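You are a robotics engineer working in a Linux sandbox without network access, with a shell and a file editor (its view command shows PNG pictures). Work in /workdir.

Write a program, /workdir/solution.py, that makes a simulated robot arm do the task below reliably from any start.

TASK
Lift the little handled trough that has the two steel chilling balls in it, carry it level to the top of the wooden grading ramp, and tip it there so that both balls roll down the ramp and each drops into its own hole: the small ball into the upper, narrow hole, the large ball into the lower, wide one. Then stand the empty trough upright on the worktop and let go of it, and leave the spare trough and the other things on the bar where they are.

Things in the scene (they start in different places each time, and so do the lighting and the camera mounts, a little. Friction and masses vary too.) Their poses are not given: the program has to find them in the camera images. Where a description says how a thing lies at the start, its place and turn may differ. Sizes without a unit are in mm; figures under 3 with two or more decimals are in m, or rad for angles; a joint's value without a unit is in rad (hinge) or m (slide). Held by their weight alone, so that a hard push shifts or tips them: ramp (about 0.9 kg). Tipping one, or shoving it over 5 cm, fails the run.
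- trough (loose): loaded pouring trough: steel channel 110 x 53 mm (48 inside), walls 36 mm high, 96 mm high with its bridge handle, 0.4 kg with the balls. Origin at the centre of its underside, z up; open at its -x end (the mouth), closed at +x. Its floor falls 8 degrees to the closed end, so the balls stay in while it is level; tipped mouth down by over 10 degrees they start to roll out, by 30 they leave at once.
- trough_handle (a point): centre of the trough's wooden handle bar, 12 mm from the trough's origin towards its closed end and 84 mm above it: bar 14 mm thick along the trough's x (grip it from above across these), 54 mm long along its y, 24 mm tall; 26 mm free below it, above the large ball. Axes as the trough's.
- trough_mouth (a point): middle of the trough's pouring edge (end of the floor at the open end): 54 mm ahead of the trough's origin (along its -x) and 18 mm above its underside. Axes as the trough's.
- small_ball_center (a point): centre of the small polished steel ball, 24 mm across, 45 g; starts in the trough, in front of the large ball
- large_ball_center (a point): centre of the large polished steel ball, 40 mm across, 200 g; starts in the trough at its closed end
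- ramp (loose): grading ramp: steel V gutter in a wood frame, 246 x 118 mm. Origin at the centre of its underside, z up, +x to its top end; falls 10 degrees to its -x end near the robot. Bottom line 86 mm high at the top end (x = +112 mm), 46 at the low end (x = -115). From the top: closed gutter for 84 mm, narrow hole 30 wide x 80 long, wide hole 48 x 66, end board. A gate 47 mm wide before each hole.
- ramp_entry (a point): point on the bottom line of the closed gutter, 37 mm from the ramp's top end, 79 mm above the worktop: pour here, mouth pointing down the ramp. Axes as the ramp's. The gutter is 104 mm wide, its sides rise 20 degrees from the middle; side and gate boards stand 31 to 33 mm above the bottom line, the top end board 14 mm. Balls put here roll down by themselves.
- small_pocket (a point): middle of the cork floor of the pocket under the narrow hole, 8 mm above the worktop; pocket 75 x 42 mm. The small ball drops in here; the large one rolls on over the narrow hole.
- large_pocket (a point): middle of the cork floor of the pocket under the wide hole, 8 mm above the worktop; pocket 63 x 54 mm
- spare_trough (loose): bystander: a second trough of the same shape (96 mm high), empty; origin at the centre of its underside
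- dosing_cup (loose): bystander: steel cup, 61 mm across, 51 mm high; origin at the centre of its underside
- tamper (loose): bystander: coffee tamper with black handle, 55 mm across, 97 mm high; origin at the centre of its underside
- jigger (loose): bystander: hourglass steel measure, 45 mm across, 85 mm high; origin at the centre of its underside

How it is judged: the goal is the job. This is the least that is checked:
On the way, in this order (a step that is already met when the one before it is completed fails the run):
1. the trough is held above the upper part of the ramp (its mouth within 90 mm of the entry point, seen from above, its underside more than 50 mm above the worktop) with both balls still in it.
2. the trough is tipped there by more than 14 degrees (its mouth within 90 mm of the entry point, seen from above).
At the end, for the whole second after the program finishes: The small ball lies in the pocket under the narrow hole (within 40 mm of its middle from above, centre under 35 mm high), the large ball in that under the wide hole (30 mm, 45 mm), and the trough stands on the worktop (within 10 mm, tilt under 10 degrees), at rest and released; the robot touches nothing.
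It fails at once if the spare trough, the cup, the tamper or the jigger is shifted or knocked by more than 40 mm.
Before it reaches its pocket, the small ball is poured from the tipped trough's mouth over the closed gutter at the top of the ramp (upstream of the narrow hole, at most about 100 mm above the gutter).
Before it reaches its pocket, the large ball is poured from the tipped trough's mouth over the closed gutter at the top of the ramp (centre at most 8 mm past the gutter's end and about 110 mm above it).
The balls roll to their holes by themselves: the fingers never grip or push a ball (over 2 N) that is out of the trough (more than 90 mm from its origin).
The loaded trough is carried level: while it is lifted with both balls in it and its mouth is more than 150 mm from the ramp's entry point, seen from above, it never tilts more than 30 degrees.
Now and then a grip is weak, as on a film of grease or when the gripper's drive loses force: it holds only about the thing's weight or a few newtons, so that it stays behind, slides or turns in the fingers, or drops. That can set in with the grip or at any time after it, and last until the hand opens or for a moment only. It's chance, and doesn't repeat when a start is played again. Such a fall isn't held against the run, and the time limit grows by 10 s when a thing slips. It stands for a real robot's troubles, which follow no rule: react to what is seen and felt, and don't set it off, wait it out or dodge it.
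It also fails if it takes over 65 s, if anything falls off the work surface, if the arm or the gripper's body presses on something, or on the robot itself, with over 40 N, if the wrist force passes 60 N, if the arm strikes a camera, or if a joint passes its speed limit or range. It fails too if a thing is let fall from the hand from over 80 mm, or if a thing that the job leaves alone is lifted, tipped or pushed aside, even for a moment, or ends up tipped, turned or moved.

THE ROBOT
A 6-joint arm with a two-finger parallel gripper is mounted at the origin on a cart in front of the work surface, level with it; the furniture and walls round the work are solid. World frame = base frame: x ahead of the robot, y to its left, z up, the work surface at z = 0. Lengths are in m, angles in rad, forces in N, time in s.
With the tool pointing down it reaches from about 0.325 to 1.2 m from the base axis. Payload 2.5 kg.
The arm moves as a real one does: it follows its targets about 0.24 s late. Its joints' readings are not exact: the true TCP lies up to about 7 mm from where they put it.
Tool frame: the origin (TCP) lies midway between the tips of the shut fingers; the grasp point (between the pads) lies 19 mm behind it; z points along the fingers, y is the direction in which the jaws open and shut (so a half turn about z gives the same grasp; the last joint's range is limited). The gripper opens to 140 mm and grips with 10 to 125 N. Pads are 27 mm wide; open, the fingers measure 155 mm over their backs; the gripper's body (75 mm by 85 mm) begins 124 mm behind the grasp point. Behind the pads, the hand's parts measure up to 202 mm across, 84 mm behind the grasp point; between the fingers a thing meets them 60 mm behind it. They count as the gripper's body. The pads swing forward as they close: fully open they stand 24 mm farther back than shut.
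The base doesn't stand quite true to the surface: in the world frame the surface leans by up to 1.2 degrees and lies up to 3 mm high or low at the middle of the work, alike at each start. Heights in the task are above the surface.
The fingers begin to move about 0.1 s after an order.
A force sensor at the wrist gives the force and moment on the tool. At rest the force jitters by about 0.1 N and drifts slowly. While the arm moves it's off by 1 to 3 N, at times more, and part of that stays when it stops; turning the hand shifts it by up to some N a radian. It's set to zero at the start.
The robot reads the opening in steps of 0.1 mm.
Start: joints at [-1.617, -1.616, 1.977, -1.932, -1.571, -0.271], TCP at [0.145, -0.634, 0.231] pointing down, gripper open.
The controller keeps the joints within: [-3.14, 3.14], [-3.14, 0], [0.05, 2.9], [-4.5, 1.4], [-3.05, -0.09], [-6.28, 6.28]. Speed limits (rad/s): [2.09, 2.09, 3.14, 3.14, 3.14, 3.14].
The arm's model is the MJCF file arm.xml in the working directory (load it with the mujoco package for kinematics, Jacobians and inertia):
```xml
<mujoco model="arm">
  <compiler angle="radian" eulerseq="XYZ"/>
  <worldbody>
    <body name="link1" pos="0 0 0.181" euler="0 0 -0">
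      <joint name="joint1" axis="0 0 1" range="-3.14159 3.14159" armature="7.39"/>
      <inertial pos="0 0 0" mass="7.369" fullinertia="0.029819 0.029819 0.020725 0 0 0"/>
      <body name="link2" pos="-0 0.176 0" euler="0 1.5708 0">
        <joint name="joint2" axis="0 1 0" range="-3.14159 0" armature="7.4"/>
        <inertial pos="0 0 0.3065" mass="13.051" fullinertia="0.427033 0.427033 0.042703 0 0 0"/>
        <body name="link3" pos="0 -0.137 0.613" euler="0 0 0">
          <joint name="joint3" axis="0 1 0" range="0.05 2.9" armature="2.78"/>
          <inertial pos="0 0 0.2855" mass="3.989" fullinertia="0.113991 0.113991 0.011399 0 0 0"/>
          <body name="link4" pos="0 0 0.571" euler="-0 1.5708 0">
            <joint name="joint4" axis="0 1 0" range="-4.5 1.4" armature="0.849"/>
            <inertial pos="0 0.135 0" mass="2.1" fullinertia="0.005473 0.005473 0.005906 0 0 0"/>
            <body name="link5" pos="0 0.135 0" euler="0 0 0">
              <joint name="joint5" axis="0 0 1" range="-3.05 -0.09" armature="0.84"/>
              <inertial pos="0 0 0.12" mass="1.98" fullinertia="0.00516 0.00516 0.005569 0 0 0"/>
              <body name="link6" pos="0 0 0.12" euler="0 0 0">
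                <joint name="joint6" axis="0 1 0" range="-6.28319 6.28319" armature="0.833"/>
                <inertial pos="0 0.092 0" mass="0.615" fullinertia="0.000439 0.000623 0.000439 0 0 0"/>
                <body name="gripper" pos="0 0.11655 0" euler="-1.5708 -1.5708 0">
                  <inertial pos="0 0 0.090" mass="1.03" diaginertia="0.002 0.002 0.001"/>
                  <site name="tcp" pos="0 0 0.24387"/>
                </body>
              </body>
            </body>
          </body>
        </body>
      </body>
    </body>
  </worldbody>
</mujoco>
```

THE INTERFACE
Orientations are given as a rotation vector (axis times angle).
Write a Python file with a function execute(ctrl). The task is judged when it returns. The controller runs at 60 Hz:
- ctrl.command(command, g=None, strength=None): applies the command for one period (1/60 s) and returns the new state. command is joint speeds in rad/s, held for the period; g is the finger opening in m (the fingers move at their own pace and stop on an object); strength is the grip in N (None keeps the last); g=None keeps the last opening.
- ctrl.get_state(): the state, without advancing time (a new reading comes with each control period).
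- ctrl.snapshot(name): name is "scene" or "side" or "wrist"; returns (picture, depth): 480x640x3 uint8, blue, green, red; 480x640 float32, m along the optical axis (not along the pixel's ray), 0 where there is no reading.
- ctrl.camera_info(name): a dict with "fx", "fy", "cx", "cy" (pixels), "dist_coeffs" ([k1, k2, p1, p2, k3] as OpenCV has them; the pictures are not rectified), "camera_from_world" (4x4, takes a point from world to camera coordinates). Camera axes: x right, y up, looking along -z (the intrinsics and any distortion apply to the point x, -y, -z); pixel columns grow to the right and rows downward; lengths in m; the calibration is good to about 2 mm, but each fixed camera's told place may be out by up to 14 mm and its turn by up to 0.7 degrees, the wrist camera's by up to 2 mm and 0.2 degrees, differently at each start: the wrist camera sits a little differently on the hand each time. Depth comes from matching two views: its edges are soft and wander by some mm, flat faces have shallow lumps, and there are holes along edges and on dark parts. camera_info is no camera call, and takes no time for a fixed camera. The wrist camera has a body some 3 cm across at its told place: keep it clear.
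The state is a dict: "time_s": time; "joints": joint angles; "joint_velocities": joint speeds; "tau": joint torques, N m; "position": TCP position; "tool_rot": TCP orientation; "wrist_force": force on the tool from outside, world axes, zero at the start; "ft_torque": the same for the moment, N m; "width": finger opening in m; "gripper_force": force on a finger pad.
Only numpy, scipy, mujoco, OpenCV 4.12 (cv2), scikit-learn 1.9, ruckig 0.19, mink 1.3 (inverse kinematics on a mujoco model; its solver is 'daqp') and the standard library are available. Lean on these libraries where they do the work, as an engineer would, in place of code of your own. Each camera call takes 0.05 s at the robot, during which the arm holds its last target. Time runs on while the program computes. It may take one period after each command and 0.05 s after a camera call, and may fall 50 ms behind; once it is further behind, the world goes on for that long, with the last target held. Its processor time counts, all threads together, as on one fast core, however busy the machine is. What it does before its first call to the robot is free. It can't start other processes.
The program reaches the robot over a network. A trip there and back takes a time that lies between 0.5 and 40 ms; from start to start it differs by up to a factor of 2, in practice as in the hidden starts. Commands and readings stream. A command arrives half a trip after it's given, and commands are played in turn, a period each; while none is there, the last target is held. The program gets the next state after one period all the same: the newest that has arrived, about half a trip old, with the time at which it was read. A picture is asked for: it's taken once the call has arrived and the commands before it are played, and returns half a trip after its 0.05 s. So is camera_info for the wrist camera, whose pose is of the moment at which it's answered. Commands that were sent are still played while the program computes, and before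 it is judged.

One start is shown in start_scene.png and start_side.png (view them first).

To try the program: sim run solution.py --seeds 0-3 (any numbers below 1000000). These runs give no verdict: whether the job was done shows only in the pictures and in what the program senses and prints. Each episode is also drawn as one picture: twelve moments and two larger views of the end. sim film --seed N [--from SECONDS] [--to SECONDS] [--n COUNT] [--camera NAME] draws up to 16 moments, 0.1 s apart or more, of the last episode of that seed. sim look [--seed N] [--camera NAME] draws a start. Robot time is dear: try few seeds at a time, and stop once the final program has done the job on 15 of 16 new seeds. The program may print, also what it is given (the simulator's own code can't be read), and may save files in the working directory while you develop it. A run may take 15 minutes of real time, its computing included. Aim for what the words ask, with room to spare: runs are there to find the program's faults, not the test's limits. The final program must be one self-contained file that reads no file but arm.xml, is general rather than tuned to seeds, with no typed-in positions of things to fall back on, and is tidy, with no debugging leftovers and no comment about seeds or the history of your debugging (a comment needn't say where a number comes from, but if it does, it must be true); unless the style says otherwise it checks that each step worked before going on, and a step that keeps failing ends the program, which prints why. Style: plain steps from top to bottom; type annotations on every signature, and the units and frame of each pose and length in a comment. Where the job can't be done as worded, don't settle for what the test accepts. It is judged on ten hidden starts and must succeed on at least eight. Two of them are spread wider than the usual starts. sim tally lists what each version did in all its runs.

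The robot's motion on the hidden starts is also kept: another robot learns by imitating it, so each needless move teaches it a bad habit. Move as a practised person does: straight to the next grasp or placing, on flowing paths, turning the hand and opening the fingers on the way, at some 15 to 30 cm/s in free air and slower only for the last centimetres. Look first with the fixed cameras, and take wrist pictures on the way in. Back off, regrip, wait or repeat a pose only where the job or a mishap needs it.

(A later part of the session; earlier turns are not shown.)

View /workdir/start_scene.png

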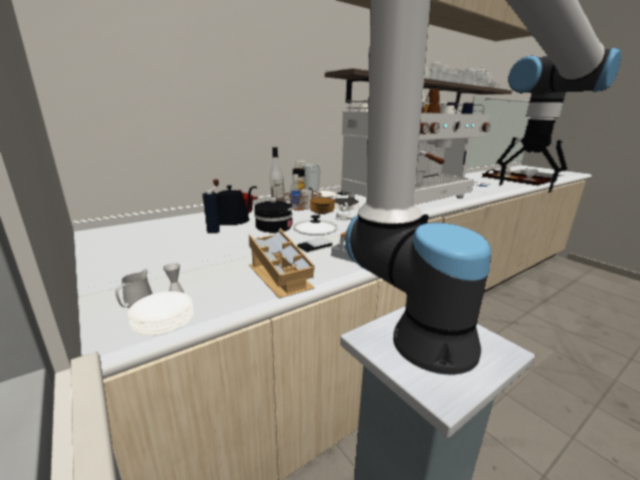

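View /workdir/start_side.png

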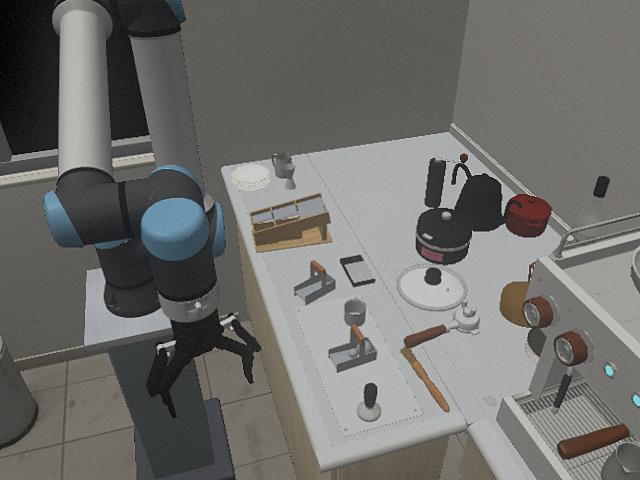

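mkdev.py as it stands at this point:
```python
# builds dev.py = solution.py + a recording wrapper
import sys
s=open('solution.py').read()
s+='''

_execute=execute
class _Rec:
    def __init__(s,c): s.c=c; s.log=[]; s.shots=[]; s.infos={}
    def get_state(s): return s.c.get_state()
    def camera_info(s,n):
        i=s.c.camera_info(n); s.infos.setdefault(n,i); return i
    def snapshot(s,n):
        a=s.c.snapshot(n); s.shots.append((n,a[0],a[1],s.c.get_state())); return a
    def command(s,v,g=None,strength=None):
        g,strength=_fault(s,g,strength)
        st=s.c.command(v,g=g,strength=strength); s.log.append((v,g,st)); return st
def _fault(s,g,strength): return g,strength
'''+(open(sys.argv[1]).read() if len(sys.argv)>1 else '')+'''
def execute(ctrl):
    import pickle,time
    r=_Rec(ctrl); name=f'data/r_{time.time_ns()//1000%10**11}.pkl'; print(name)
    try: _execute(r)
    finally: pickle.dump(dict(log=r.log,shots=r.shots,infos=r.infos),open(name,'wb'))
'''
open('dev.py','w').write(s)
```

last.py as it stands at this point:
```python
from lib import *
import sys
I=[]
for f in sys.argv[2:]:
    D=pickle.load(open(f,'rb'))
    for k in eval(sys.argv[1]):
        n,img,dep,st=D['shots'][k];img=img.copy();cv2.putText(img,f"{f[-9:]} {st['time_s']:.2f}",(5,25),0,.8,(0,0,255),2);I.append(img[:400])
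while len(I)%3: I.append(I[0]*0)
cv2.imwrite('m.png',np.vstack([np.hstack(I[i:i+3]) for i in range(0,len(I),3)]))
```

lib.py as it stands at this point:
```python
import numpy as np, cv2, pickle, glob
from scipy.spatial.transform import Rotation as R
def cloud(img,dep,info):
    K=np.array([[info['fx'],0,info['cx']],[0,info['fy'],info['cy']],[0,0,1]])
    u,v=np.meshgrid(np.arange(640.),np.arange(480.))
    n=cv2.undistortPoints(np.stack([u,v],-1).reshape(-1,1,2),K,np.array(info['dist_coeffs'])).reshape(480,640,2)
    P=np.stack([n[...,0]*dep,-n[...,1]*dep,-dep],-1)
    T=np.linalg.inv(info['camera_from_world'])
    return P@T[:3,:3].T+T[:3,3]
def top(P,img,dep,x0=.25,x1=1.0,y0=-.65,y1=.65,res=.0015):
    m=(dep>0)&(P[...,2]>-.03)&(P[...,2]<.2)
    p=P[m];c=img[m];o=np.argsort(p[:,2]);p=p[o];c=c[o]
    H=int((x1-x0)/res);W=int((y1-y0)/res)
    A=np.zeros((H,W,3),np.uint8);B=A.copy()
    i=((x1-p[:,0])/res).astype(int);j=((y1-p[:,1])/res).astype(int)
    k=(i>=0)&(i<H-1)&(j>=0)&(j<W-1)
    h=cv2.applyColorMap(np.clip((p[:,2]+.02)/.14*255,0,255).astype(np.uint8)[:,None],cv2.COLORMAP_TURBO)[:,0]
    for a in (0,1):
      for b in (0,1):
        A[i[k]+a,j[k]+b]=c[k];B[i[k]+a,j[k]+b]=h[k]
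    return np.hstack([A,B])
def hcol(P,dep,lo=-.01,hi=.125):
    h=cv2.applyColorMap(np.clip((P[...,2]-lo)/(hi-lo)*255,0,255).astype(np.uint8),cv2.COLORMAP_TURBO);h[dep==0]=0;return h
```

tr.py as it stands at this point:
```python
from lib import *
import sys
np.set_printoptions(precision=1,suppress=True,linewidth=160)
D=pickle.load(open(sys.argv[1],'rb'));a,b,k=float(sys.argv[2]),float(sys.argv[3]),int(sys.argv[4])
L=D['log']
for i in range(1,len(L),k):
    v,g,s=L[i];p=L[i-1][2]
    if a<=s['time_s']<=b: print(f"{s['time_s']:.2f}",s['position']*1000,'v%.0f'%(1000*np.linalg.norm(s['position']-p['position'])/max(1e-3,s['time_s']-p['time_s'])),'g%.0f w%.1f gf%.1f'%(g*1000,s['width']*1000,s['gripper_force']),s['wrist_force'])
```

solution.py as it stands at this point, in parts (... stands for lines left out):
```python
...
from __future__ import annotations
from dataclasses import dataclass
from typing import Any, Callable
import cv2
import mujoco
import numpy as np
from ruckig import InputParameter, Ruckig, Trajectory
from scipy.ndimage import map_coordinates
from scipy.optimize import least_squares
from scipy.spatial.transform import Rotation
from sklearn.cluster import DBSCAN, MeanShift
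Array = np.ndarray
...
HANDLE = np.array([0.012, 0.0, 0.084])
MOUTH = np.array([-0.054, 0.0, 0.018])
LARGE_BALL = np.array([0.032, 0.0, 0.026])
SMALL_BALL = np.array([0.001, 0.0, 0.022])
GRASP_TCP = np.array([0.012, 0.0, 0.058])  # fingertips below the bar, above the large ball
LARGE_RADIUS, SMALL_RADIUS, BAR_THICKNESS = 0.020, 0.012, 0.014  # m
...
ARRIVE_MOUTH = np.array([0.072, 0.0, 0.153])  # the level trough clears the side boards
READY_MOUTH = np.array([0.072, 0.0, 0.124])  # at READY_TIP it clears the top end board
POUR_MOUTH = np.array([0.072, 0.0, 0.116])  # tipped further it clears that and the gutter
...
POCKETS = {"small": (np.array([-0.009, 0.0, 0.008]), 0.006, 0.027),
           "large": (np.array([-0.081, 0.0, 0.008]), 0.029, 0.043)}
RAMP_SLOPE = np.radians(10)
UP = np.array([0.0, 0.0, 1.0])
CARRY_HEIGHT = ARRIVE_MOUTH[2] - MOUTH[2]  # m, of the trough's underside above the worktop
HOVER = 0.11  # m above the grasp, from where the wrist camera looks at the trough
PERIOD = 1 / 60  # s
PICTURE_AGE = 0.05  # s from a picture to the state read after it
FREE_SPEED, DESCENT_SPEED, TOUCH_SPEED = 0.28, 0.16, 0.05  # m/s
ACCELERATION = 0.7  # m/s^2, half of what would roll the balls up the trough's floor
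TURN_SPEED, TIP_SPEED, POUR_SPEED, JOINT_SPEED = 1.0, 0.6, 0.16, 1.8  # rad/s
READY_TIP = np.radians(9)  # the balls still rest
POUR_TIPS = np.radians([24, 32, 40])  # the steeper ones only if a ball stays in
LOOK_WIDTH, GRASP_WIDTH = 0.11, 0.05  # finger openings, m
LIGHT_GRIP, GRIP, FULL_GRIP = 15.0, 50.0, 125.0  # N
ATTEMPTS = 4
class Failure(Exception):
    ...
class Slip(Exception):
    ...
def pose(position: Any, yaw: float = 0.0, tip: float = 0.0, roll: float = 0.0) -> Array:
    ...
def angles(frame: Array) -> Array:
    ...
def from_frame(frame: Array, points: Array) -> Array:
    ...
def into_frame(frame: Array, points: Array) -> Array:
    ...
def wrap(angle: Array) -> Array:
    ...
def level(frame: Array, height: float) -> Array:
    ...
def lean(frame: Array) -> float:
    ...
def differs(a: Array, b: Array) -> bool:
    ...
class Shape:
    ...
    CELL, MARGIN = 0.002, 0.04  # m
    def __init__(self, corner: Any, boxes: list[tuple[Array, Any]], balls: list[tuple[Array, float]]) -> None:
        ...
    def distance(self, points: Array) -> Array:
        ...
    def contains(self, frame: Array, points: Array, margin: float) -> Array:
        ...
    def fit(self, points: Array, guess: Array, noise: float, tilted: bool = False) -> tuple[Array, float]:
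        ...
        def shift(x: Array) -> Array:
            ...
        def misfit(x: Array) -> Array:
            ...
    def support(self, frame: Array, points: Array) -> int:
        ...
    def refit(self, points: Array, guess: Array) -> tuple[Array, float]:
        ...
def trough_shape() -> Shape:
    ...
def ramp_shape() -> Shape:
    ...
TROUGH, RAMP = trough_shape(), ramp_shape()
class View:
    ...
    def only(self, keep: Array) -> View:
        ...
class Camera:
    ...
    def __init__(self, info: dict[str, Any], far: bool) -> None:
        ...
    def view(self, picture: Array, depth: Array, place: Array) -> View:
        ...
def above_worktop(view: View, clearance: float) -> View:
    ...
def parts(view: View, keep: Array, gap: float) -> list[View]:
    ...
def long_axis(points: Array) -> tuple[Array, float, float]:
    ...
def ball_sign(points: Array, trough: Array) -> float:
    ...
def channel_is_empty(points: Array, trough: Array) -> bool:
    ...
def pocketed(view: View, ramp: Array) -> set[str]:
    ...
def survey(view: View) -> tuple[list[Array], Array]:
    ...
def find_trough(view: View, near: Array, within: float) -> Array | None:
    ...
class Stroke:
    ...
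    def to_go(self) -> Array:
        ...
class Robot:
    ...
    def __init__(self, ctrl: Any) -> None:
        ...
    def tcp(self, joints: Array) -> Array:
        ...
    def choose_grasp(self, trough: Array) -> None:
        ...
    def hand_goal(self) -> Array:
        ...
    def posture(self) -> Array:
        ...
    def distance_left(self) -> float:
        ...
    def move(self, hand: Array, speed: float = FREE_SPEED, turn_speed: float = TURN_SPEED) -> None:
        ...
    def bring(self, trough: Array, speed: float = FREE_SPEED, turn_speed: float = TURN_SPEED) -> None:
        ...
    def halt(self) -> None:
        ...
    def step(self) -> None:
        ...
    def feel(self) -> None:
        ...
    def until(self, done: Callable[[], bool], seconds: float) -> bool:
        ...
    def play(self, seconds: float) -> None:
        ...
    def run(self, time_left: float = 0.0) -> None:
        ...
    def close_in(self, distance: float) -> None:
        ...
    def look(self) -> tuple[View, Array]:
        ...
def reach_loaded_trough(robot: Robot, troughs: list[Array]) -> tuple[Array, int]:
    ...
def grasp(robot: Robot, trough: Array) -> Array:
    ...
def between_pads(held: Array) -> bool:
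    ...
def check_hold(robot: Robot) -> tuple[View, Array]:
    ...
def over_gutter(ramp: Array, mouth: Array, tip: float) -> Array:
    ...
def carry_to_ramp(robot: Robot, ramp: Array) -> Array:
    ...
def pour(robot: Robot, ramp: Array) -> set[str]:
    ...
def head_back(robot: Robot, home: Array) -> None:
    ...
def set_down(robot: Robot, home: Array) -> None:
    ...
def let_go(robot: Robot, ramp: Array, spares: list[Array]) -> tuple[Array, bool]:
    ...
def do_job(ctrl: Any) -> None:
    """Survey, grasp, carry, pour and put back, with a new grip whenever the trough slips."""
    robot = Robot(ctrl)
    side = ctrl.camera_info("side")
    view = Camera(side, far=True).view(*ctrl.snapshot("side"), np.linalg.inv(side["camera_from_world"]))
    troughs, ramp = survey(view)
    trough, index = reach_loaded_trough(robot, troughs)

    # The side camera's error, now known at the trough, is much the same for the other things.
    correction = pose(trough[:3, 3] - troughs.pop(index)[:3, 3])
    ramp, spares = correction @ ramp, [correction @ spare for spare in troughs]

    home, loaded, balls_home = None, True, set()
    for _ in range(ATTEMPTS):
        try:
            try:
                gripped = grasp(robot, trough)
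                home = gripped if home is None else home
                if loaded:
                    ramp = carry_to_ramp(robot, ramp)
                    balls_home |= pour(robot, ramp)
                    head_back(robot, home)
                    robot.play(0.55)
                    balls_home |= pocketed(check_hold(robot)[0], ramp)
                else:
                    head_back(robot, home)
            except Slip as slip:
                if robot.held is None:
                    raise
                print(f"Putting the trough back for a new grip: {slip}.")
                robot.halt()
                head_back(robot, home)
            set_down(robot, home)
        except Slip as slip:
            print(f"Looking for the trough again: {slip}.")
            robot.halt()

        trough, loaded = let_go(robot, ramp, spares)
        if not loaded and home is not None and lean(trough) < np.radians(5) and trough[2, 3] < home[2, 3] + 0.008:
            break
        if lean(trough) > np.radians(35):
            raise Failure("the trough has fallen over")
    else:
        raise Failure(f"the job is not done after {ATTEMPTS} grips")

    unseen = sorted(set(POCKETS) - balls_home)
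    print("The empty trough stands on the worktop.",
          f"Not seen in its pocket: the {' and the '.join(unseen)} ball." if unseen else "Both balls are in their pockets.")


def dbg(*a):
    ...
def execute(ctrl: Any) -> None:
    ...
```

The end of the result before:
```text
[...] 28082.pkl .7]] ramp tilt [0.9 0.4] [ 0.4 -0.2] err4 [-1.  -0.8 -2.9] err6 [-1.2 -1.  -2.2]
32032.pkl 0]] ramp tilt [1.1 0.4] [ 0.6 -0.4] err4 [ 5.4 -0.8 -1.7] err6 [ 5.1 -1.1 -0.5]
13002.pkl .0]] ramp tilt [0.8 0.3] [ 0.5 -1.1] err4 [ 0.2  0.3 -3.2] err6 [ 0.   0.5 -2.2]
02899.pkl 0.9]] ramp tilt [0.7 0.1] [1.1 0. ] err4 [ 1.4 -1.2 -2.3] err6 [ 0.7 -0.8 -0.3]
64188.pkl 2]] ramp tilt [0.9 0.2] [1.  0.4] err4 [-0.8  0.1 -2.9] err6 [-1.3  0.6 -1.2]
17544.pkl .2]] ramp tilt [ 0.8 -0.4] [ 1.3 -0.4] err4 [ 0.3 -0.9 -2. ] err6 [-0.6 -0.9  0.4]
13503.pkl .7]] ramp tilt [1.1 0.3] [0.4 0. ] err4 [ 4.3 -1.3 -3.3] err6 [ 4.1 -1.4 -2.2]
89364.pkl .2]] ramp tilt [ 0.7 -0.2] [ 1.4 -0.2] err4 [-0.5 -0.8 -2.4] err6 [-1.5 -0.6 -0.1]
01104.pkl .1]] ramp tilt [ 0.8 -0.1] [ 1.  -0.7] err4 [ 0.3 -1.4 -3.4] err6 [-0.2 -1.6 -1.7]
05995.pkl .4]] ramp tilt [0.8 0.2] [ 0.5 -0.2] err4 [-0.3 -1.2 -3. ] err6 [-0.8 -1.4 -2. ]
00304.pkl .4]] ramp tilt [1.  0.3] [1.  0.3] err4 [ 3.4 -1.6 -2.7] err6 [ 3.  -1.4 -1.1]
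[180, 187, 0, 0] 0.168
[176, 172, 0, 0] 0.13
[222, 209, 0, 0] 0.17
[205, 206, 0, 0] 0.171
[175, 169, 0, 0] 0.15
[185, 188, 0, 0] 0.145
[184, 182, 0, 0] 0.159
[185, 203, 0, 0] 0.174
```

```bash
cd /workdir; python - <<'E'
s=open('solution.py').read()
a='''            print(f"Looking for the trough again: {slip}.")
            robot.halt()
'''
assert a in s
s=s.replace(a,a+'''            robot.opening = GRASP_WIDTH
            robot.play(0.5)  # a fallen trough comes to rest while the fingers open
''')
open('solution.py','w').write(s)
E
python mkdev.py; sim run dev.py --seeds 2,11,12,13,14,15 | tee o.txt | grep -v -e 'held' -e drawn; python last.py '(-5,-4,-3)' $(grep -o 'data/r_.*pkl' o.txt)
```

View /workdir/m.png

```text
seed 2: ran (16.36 s, 0.34 s of it while the program computed)
  peaks (forces smoothed over 0.04 s; joint_speed as a share of its limit): {'wrist_N': 14.79, 'joint_speed': 0.27}
  printed:
    data/r_27151059004.pkl
    reach 0.05 0.017 [[462.1, -265.5, 3.8] [-18.0, -0.0, 0.0]] [[452.1, -278.6, -3.5] [-19.8, -0.0, 0.0]]
    gripped 4.108 1.0 [[-0.1, -1.2, 0.7] [0.1, -0.3, -0.9]]
    ramp 0.9 [[476.3, 233.5, -7.6] [2.8, -0.0, 0.0]] [[486.5, 237.9, -2.3] [0.9, 1.4, -0.2]]
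    empty True
    after 15.0 [[448.3, -278.9, -2.2] [-20.4, -0.0, 0.0]] -0.02
    The empty trough stands on the worktop. Both balls are in their pockets.
seed 11: ran (18.5 s, 0.35 s of it while the program computed)
  peaks (forces smoothed over 0.04 s; joint_speed as a share of its limit): {'wrist_N': 16.86, 'joint_speed': 0.29}
  printed:
    data/r_27151178921.pkl
    reach 0.05 0.017 [[492.3, -350.8, -1.0] [-37.8, -0.0, 0.0]] [[489.1, -357.0, -2.2] [-37.6, -0.0, 0.0]]
    gripped 3.975 0.997 [[-0.2, 0.0, -0.4] [0.5, -0.2, -0.6]]
    Putting the trough back for a new grip: the grip lost its force.
    Looking for the trough again: the trough left the fingers.
    after 5.2 [[487.7, -355.9, -1.8] [-37.6, -0.0, 0.0]] 0.017
    gripped 6.567 0.992 [[-0.4, 0.4, -0.8] [0.3, -0.3, -0.6]]
    ramp 0.912 [[467.6, 158.0, -2.5] [-15.4, -0.0, 0.0]] [[481.8, 163.7, -1.6] [-16.2, 0.9, 0.4]]
    empty True
    after 17.117 [[486.7, -356.1, -1.5] [-38.5, -0.0, 0.0]] -0.02
    The empty trough stands on the worktop. Both balls are in their pockets.
seed 12: ran (16.61 s, 0.37 s of it while the program computed)
  peaks (forces smoothed over 0.04 s; joint_speed as a share of its limit): {'wrist_N': 11.7, 'joint_speed': 0.27}
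  printed:
    data/r_27151407654.pkl
    reach 0.05 0.018 [[487.6, -141.1, 3.5] [-13.8, -0.0, 0.0]] [[497.9, -156.4, -1.5] [-17.1, -0.0, 0.0]]
    gripped 4.508 0.995 [[-0.3, 0.5, 1.0] [-0.2, -0.2, -0.4]]
    ramp 0.917 [[543.0, 325.0, -5.3] [2.6, -0.0, 0.0]] [[554.4, 326.6, -0.2] [1.5, 1.4, 0.2]]
    empty True
    after 15.242 [[499.0, -157.6, -0.8] [-18.5, -0.0, 0.0]] -0.02
    The empty trough stands on the worktop. Both balls are in their pockets.
seed 13: ran (15.31 s, 0.33 s of it while the program computed)
  peaks (forces smoothed over 0.04 s; joint_speed as a share of its limit): {'wrist_N': 21.04, 'joint_speed': 0.28}
  printed:
    data/r_27151387826.pkl
    reach 0.05 0.018 [[476.8, -101.2, 6.4] [-11.5, -0.0, 0.0]] [[489.9, -108.7, -2.7] [-11.2, -0.0, 0.0]]
    gripped 4.592 0.993 [[-1.3, 0.6, 0.0] [0.1, 0.2, -0.8]]
    ramp 0.915 [[527.1, 185.3, -9.5] [-11.8, -0.0, 0.0]] [[525.5, 185.3, -2.2] [-14.0, 0.7, -0.2]]
    empty True
    after 13.933 [[489.5, -109.3, -1.6] [-11.1, -0.0, 0.0]] -0.02
    The empty trough stands on the worktop. Both balls are in their pockets.
seed 14: ran (16.28 s, 0.37 s of it while the program computed)
  peaks (forces smoothed over 0.04 s; joint_speed as a share of its limit): {'wrist_N': 17.36, 'joint_speed': 0.25}
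  printed:
    data/r_27182856081.pkl
    reach 0.05 0.018 [[516.3, -309.8, 3.3] [12.3, -0.0, 0.0]] [[514.4, -316.6, -3.5] [10.3, -0.0, 0.0]]
    gripped 4.083 0.993 [[0.2, -0.3, 0.4] [0.5, -0.0, -0.6]]
    ramp 0.91 [[491.9, 153.7, -5.7] [15.7, -0.0, 0.0]] [[505.5, 159.3, -2.6] [13.8, 1.6, -0.6]]
    empty True
    after 14.908 [[514.4, -317.3, -2.3] [10.2, -0.0, 0.0]] -0.021
    The empty trough stands on the worktop. Both balls are in their pockets.
seed 15: ran (17.01 s, 0.42 s of it while the program computed)
  peaks (forces smoothed over 0.04 s; joint_speed as a share of its limit): {'wrist_N': 4.68, 'joint_speed': 0.26}
  printed:
    data/r_27184100339.pkl
    reach 0.05 0.018 [[533.6, -433.5, 2.3] [-1.6, -0.0, 0.0]] [[533.0, -448.2, 1.3] [-6.1, -0.0, 0.0]]
    gripped 3.917 0.995 [[1.3, -0.5, 1.2] [0.2, -0.9, -0.5]]
    ramp 0.905 [[526.9, 206.8, -3.6] [-14.1, -0.0, 0.0]] [[538.1, 209.5, 1.2] [-14.6, 1.0, 0.7]]
    empty True
    after 15.633 [[536.1, -449.1, 1.9] [-5.9, -0.0, 0.0]] -0.02
    The empty trough stands on the worktop. Both balls are in their pockets.
6 run
```

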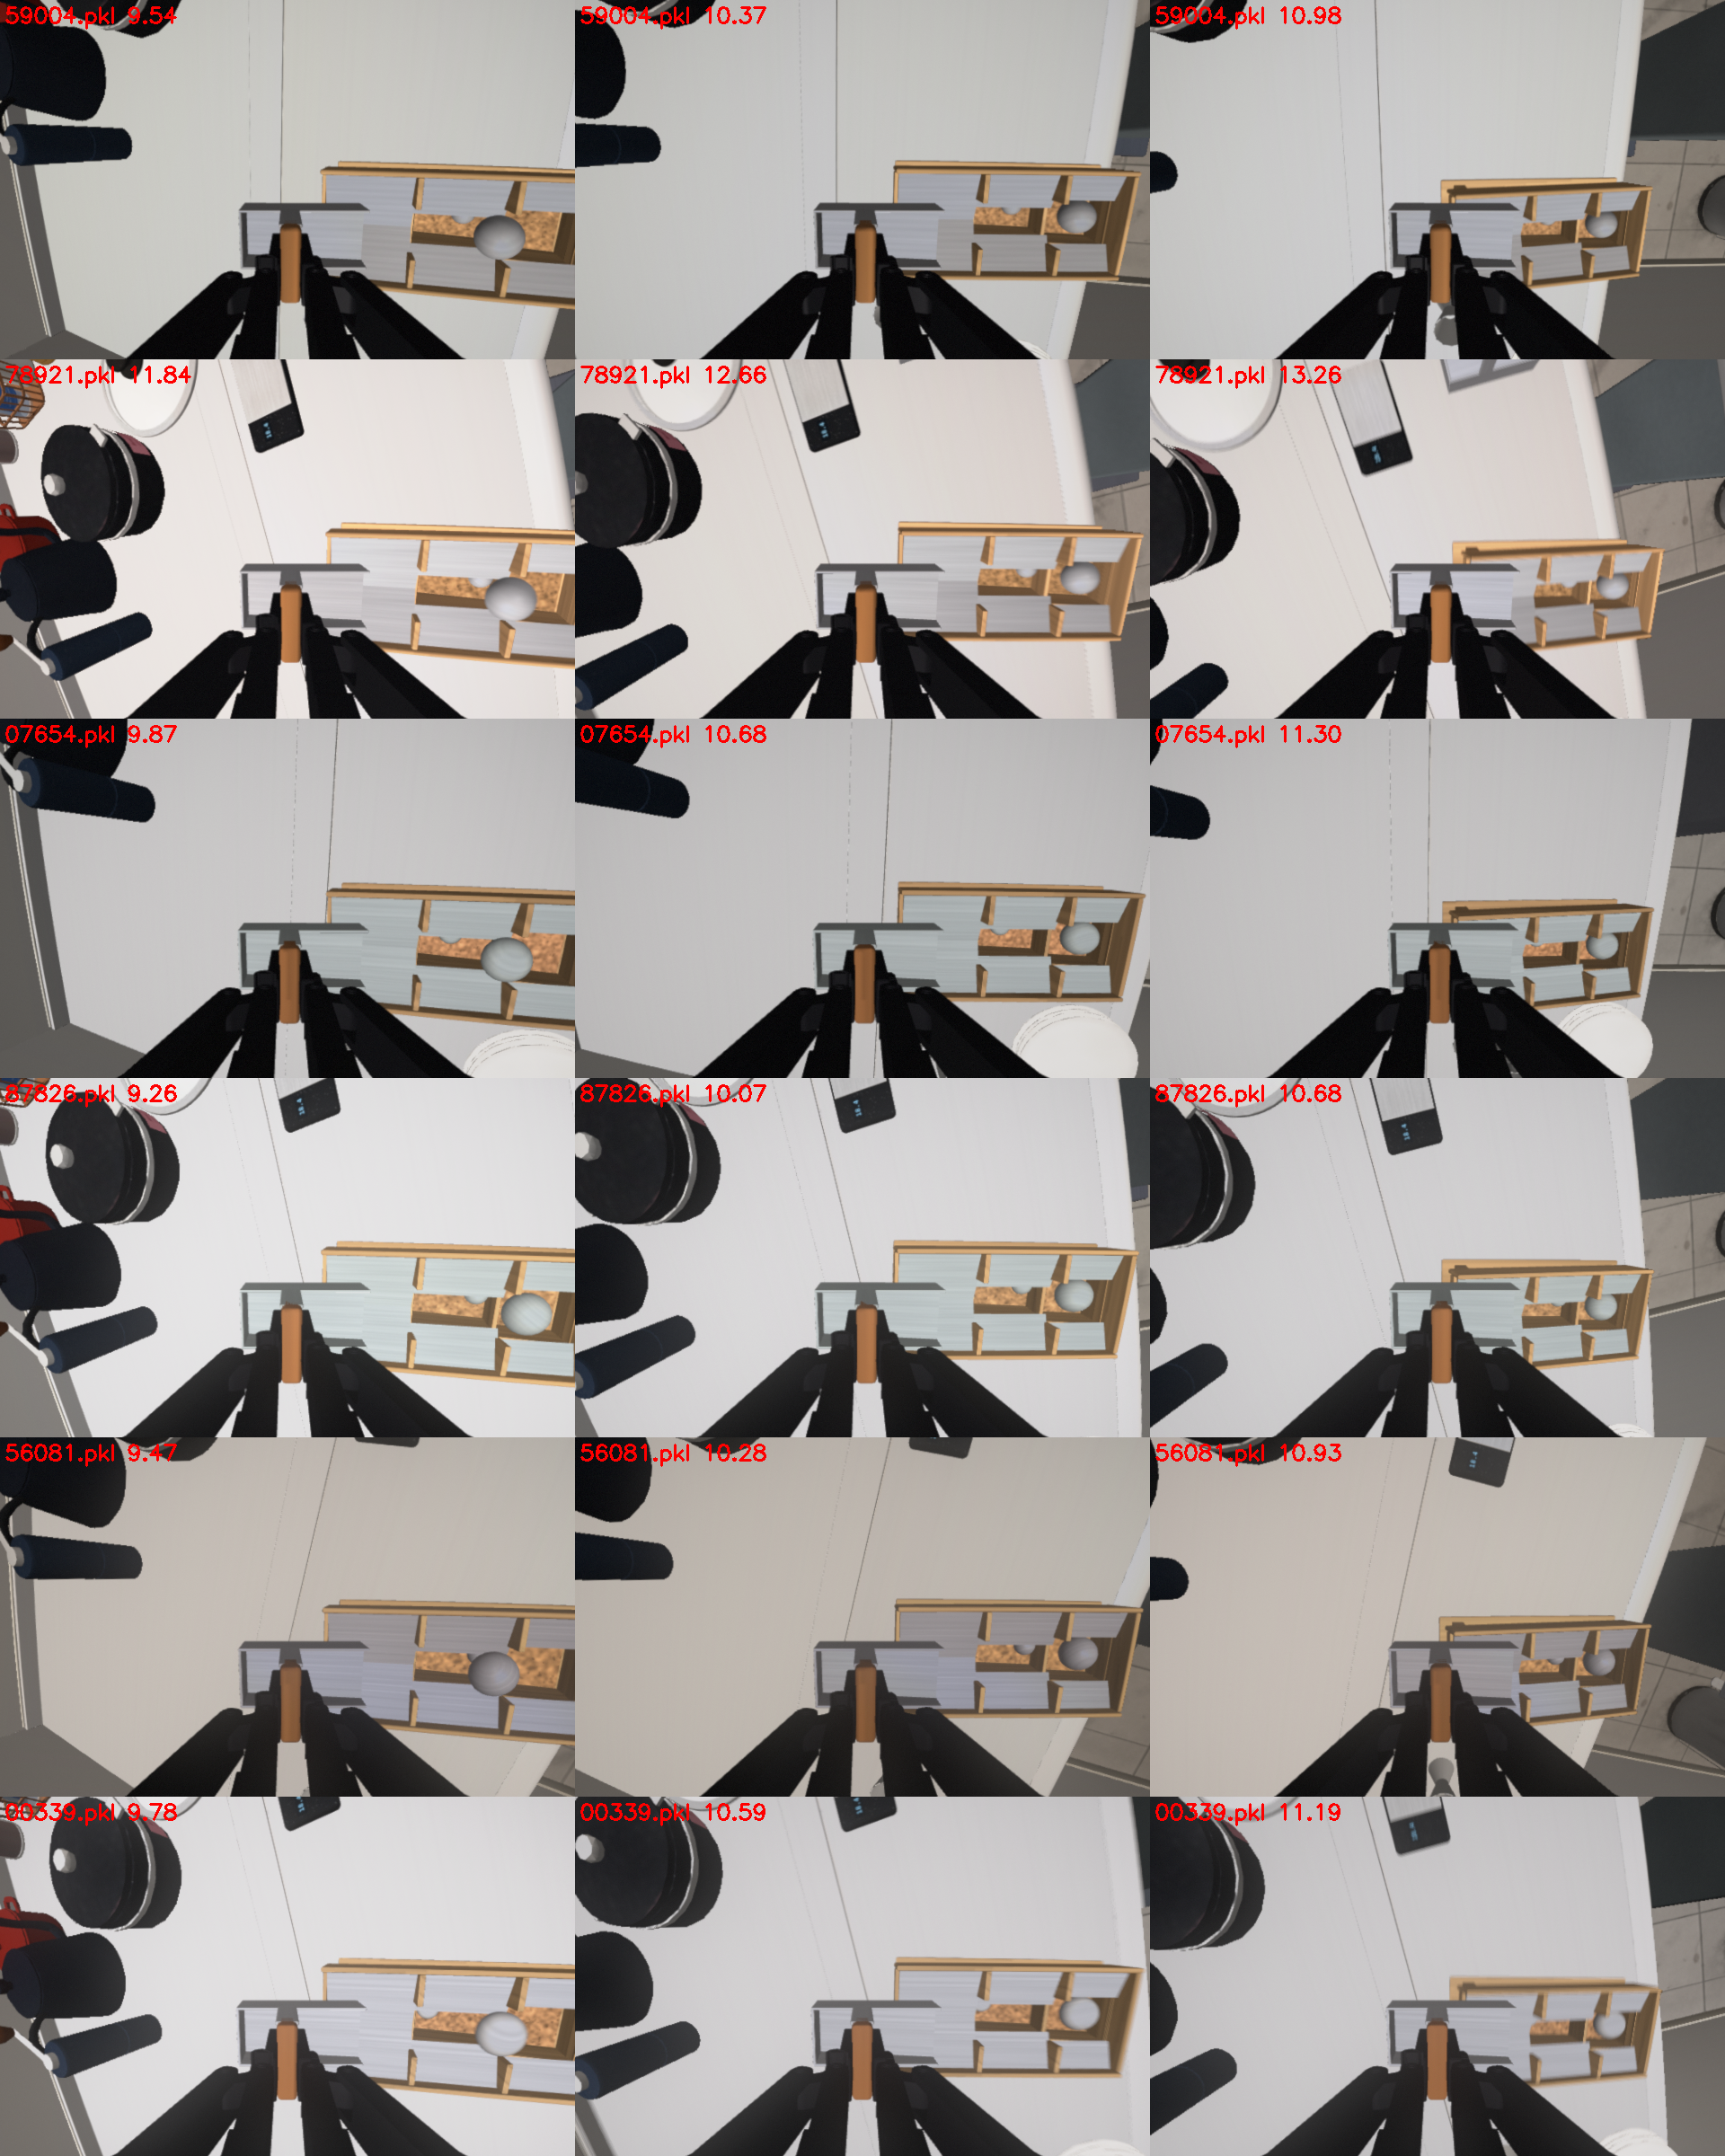

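```bash
cd /workdir; cat > pl.py <<'E'
from lib import *
import sys
out=[]
for f in sys.argv[1:]:
    L=[l[2] for l in pickle.load(open(f,'rb'))['log']];t=np.array([s['time_s'] for s in L]);P=np.array([s['position'] for s in L]);F=np.array([s['wrist_force'] for s in L])
    tip=np.degrees(np.arccos([-R.from_rotvec(s['tool_rot']).as_matrix()[2,2].clip(-1,1) for s in L]))
    v=np.linalg.norm(P[3:]-P[:-3],axis=1)/(t[3:]-t[:-3]);A=np.full((300,1800,3),255,np.uint8)
    for k in range(20): cv2.line(A,(k*100,0),(k*100,300),(230,230,230))
    for y,tt,sc,c in((v,t[3:],800,(255,0,0)),(tip,t,8,(0,160,0)),(F[:,2]+8,t,8,(0,0,255)),(P[:,2],t,1000,(0,0,0))):
        cv2.polylines(A,[np.c_[tt*100,295-y*sc].astype(np.int32)],False,c)
    out.append(A)
    k=np.arange(np.argmax(tip>10),np.argmax(tip));z=F[:,2];j=k[np.argmax([z[i:i+12].mean()-z[i-12:i].mean() for i in k])]
    print(f,'large leaves at tip',tip[j].round(1),'max F while tipped',np.linalg.norm(F[tip>4],axis=1).max().round(1),'last 3s',np.linalg.norm(F[t>t[-1]-3],axis=1).max().round(1))
cv2.imwrite('m.png',np.vstack(out))
E
python pl.py $(grep -o 'data/r_.*pkl' o.txt); python tr.py data/r_27151178921.pkl 3.9 5.3 4; grep -A14 'seed 11' o.txt | cut -c1-100
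```

View /workdir/m.png

```text
data/r_27151059004.pkl large leaves at tip 18.8 max F while tipped 5.9 last 3s 4.7
data/r_27151178921.pkl large leaves at tip 18.4 max F while tipped 4.8 last 3s 8.7
data/r_27151407654.pkl large leaves at tip 19.1 max F while tipped 5.5 last 3s 3.8
data/r_27151387826.pkl large leaves at tip 18.4 max F while tipped 5.2 last 3s 18.6
data/r_27182856081.pkl large leaves at tip 18.5 max F while tipped 5.5 last 3s 4.1
data/r_27184100339.pkl large leaves at tip 19.3 max F while tipped 4.4 last 3s 4.2
3.99 [ 498.8 -364.4   56.4] v4 g0 w12.6 gf49.5 [-5.4  5.7 14.2]
4.06 [ 498.8 -364.4   56.4] v1 g0 w12.6 gf49.7 [-6.2  6.5 15.6]
4.12 [ 498.8 -364.5   56.3] v2 g0 w12.5 gf49.9 [-2.5  2.   6.5]
4.19 [ 498.7 -364.4   56.4] v5 g0 w12.5 gf48.9 [ 0.1 -0.3 -2.5]
4.26 [ 498.4 -364.1   57.2] v22 g0 w12.5 gf48.3 [-1.   1.1 -5.2]
4.33 [ 498.2 -363.9   59.9] v54 g0 w12.5 gf44.9 [-0.4 -0.3 -5.6]
4.39 [ 498.2 -363.9   65.1] v91 g0 w12.5 gf39.1 [ 0.2  1.3 -4.4]
4.46 [ 498.2 -363.9   72.8] v133 g0 w12.5 gf32.1 [-1.4  1.3 -3.3]
4.53 [ 498.3 -364.1   83.4] v174 g0 w11.6 gf40.0 [-1.4  1.  -4. ]
4.69 [ 498.8 -365.1  117.3] v181 g50 w0.0 gf0.0 [-1.5 -0.2  1.1]
4.76 [ 498.9 -365.2  126.5] v116 g50 w2.4 gf0.0 [-1.3  1.1  0.8]
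4.83 [ 498.7 -365.   132.1] v67 g50 w18.1 gf0.0 [-1.   0.6  0.6]
4.89 [ 498.6 -364.9  135.3] v39 g50 w34.9 gf0.0 [-0.9  0.3  0.6]
4.96 [ 498.4 -364.7  137.1] v23 g50 w49.1 gf0.0 [-0.4 -0.1  0.2]
5.03 [ 498.4 -364.6  138.2] v12 g50 w50.0 gf0.0 [-0.8 -0.   0.1]
5.09 [ 498.3 -364.6  138.7] v6 g50 w50.0 gf0.0 [-1.3  0.4  0.1]
5.22 [ 498.3 -364.5  139.2] v3 g50 w50.0 gf0.0 [-0.8  0.3 -0.2]
5.28 [ 498.3 -364.5  139.3] v2 g50 w50.0 gf0.0 [-0.7  0.3  0.1]
seed 11: ran (18.5 s, 0.35 s of it while the program computed)
  peaks (forces smoothed over 0.04 s; joint_speed as a share of its limit): {'wrist_N': 16.86, 'join
  printed:
    data/r_27151178921.pkl
    reach 0.05 0.017 [[492.3, -350.8, -1.0] [-37.8, -0.0, 0.0]] [[489.1, -357.0, -2.2] [-37.6, -0.0,
    gripped 3.975 0.997 [[-0.2, 0.0, -0.4] [0.5, -0.2, -0.6]]
    Putting the trough back for a new grip: the grip lost its force.
    Looking for the trough again: the trough left the fingers.
    after 5.2 [[487.7, -355.9, -1.8] [-37.6, -0.0, 0.0]] 0.017
    gripped 6.567 0.992 [[-0.4, 0.4, -0.8] [0.3, -0.3, -0.6]]
    held 7.183 1723 [[-0.7, -0.1, -0.6] [0.5, -0.5, -0.8]]
    held 8.767 1679 [[-0.7, 1.1, -0.9] [-2.0, -0.1, -1.6]]
    held 9.333 1679 [[-0.7, -0.5, -0.5] [-1.2, -0.3, -2.1]]
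    ramp 0.912 [[467.6, 158.0, -2.5] [-15.4, -0.0, 0.0]] [[481.8, 163.7, -1.6] [-16.2, 0.9, 0.4]]
    held 11.842 1711 [[-0.6, 0.5, -0.4] [0.1, -0.6, -0.5]]
--
seed 11 drawn, picture: /workdir/pics/film_42_11.png
seed 12 drawn, picture: /workdir/pics/film_42_12.png
seed 13 drawn, picture: /workdir/pics/film_42_13.png
seed 14 drawn, picture: /workdir/pics/film_42_14.png
seed 15 drawn, picture: /workdir/pics/film_42_15.png
6 run
```

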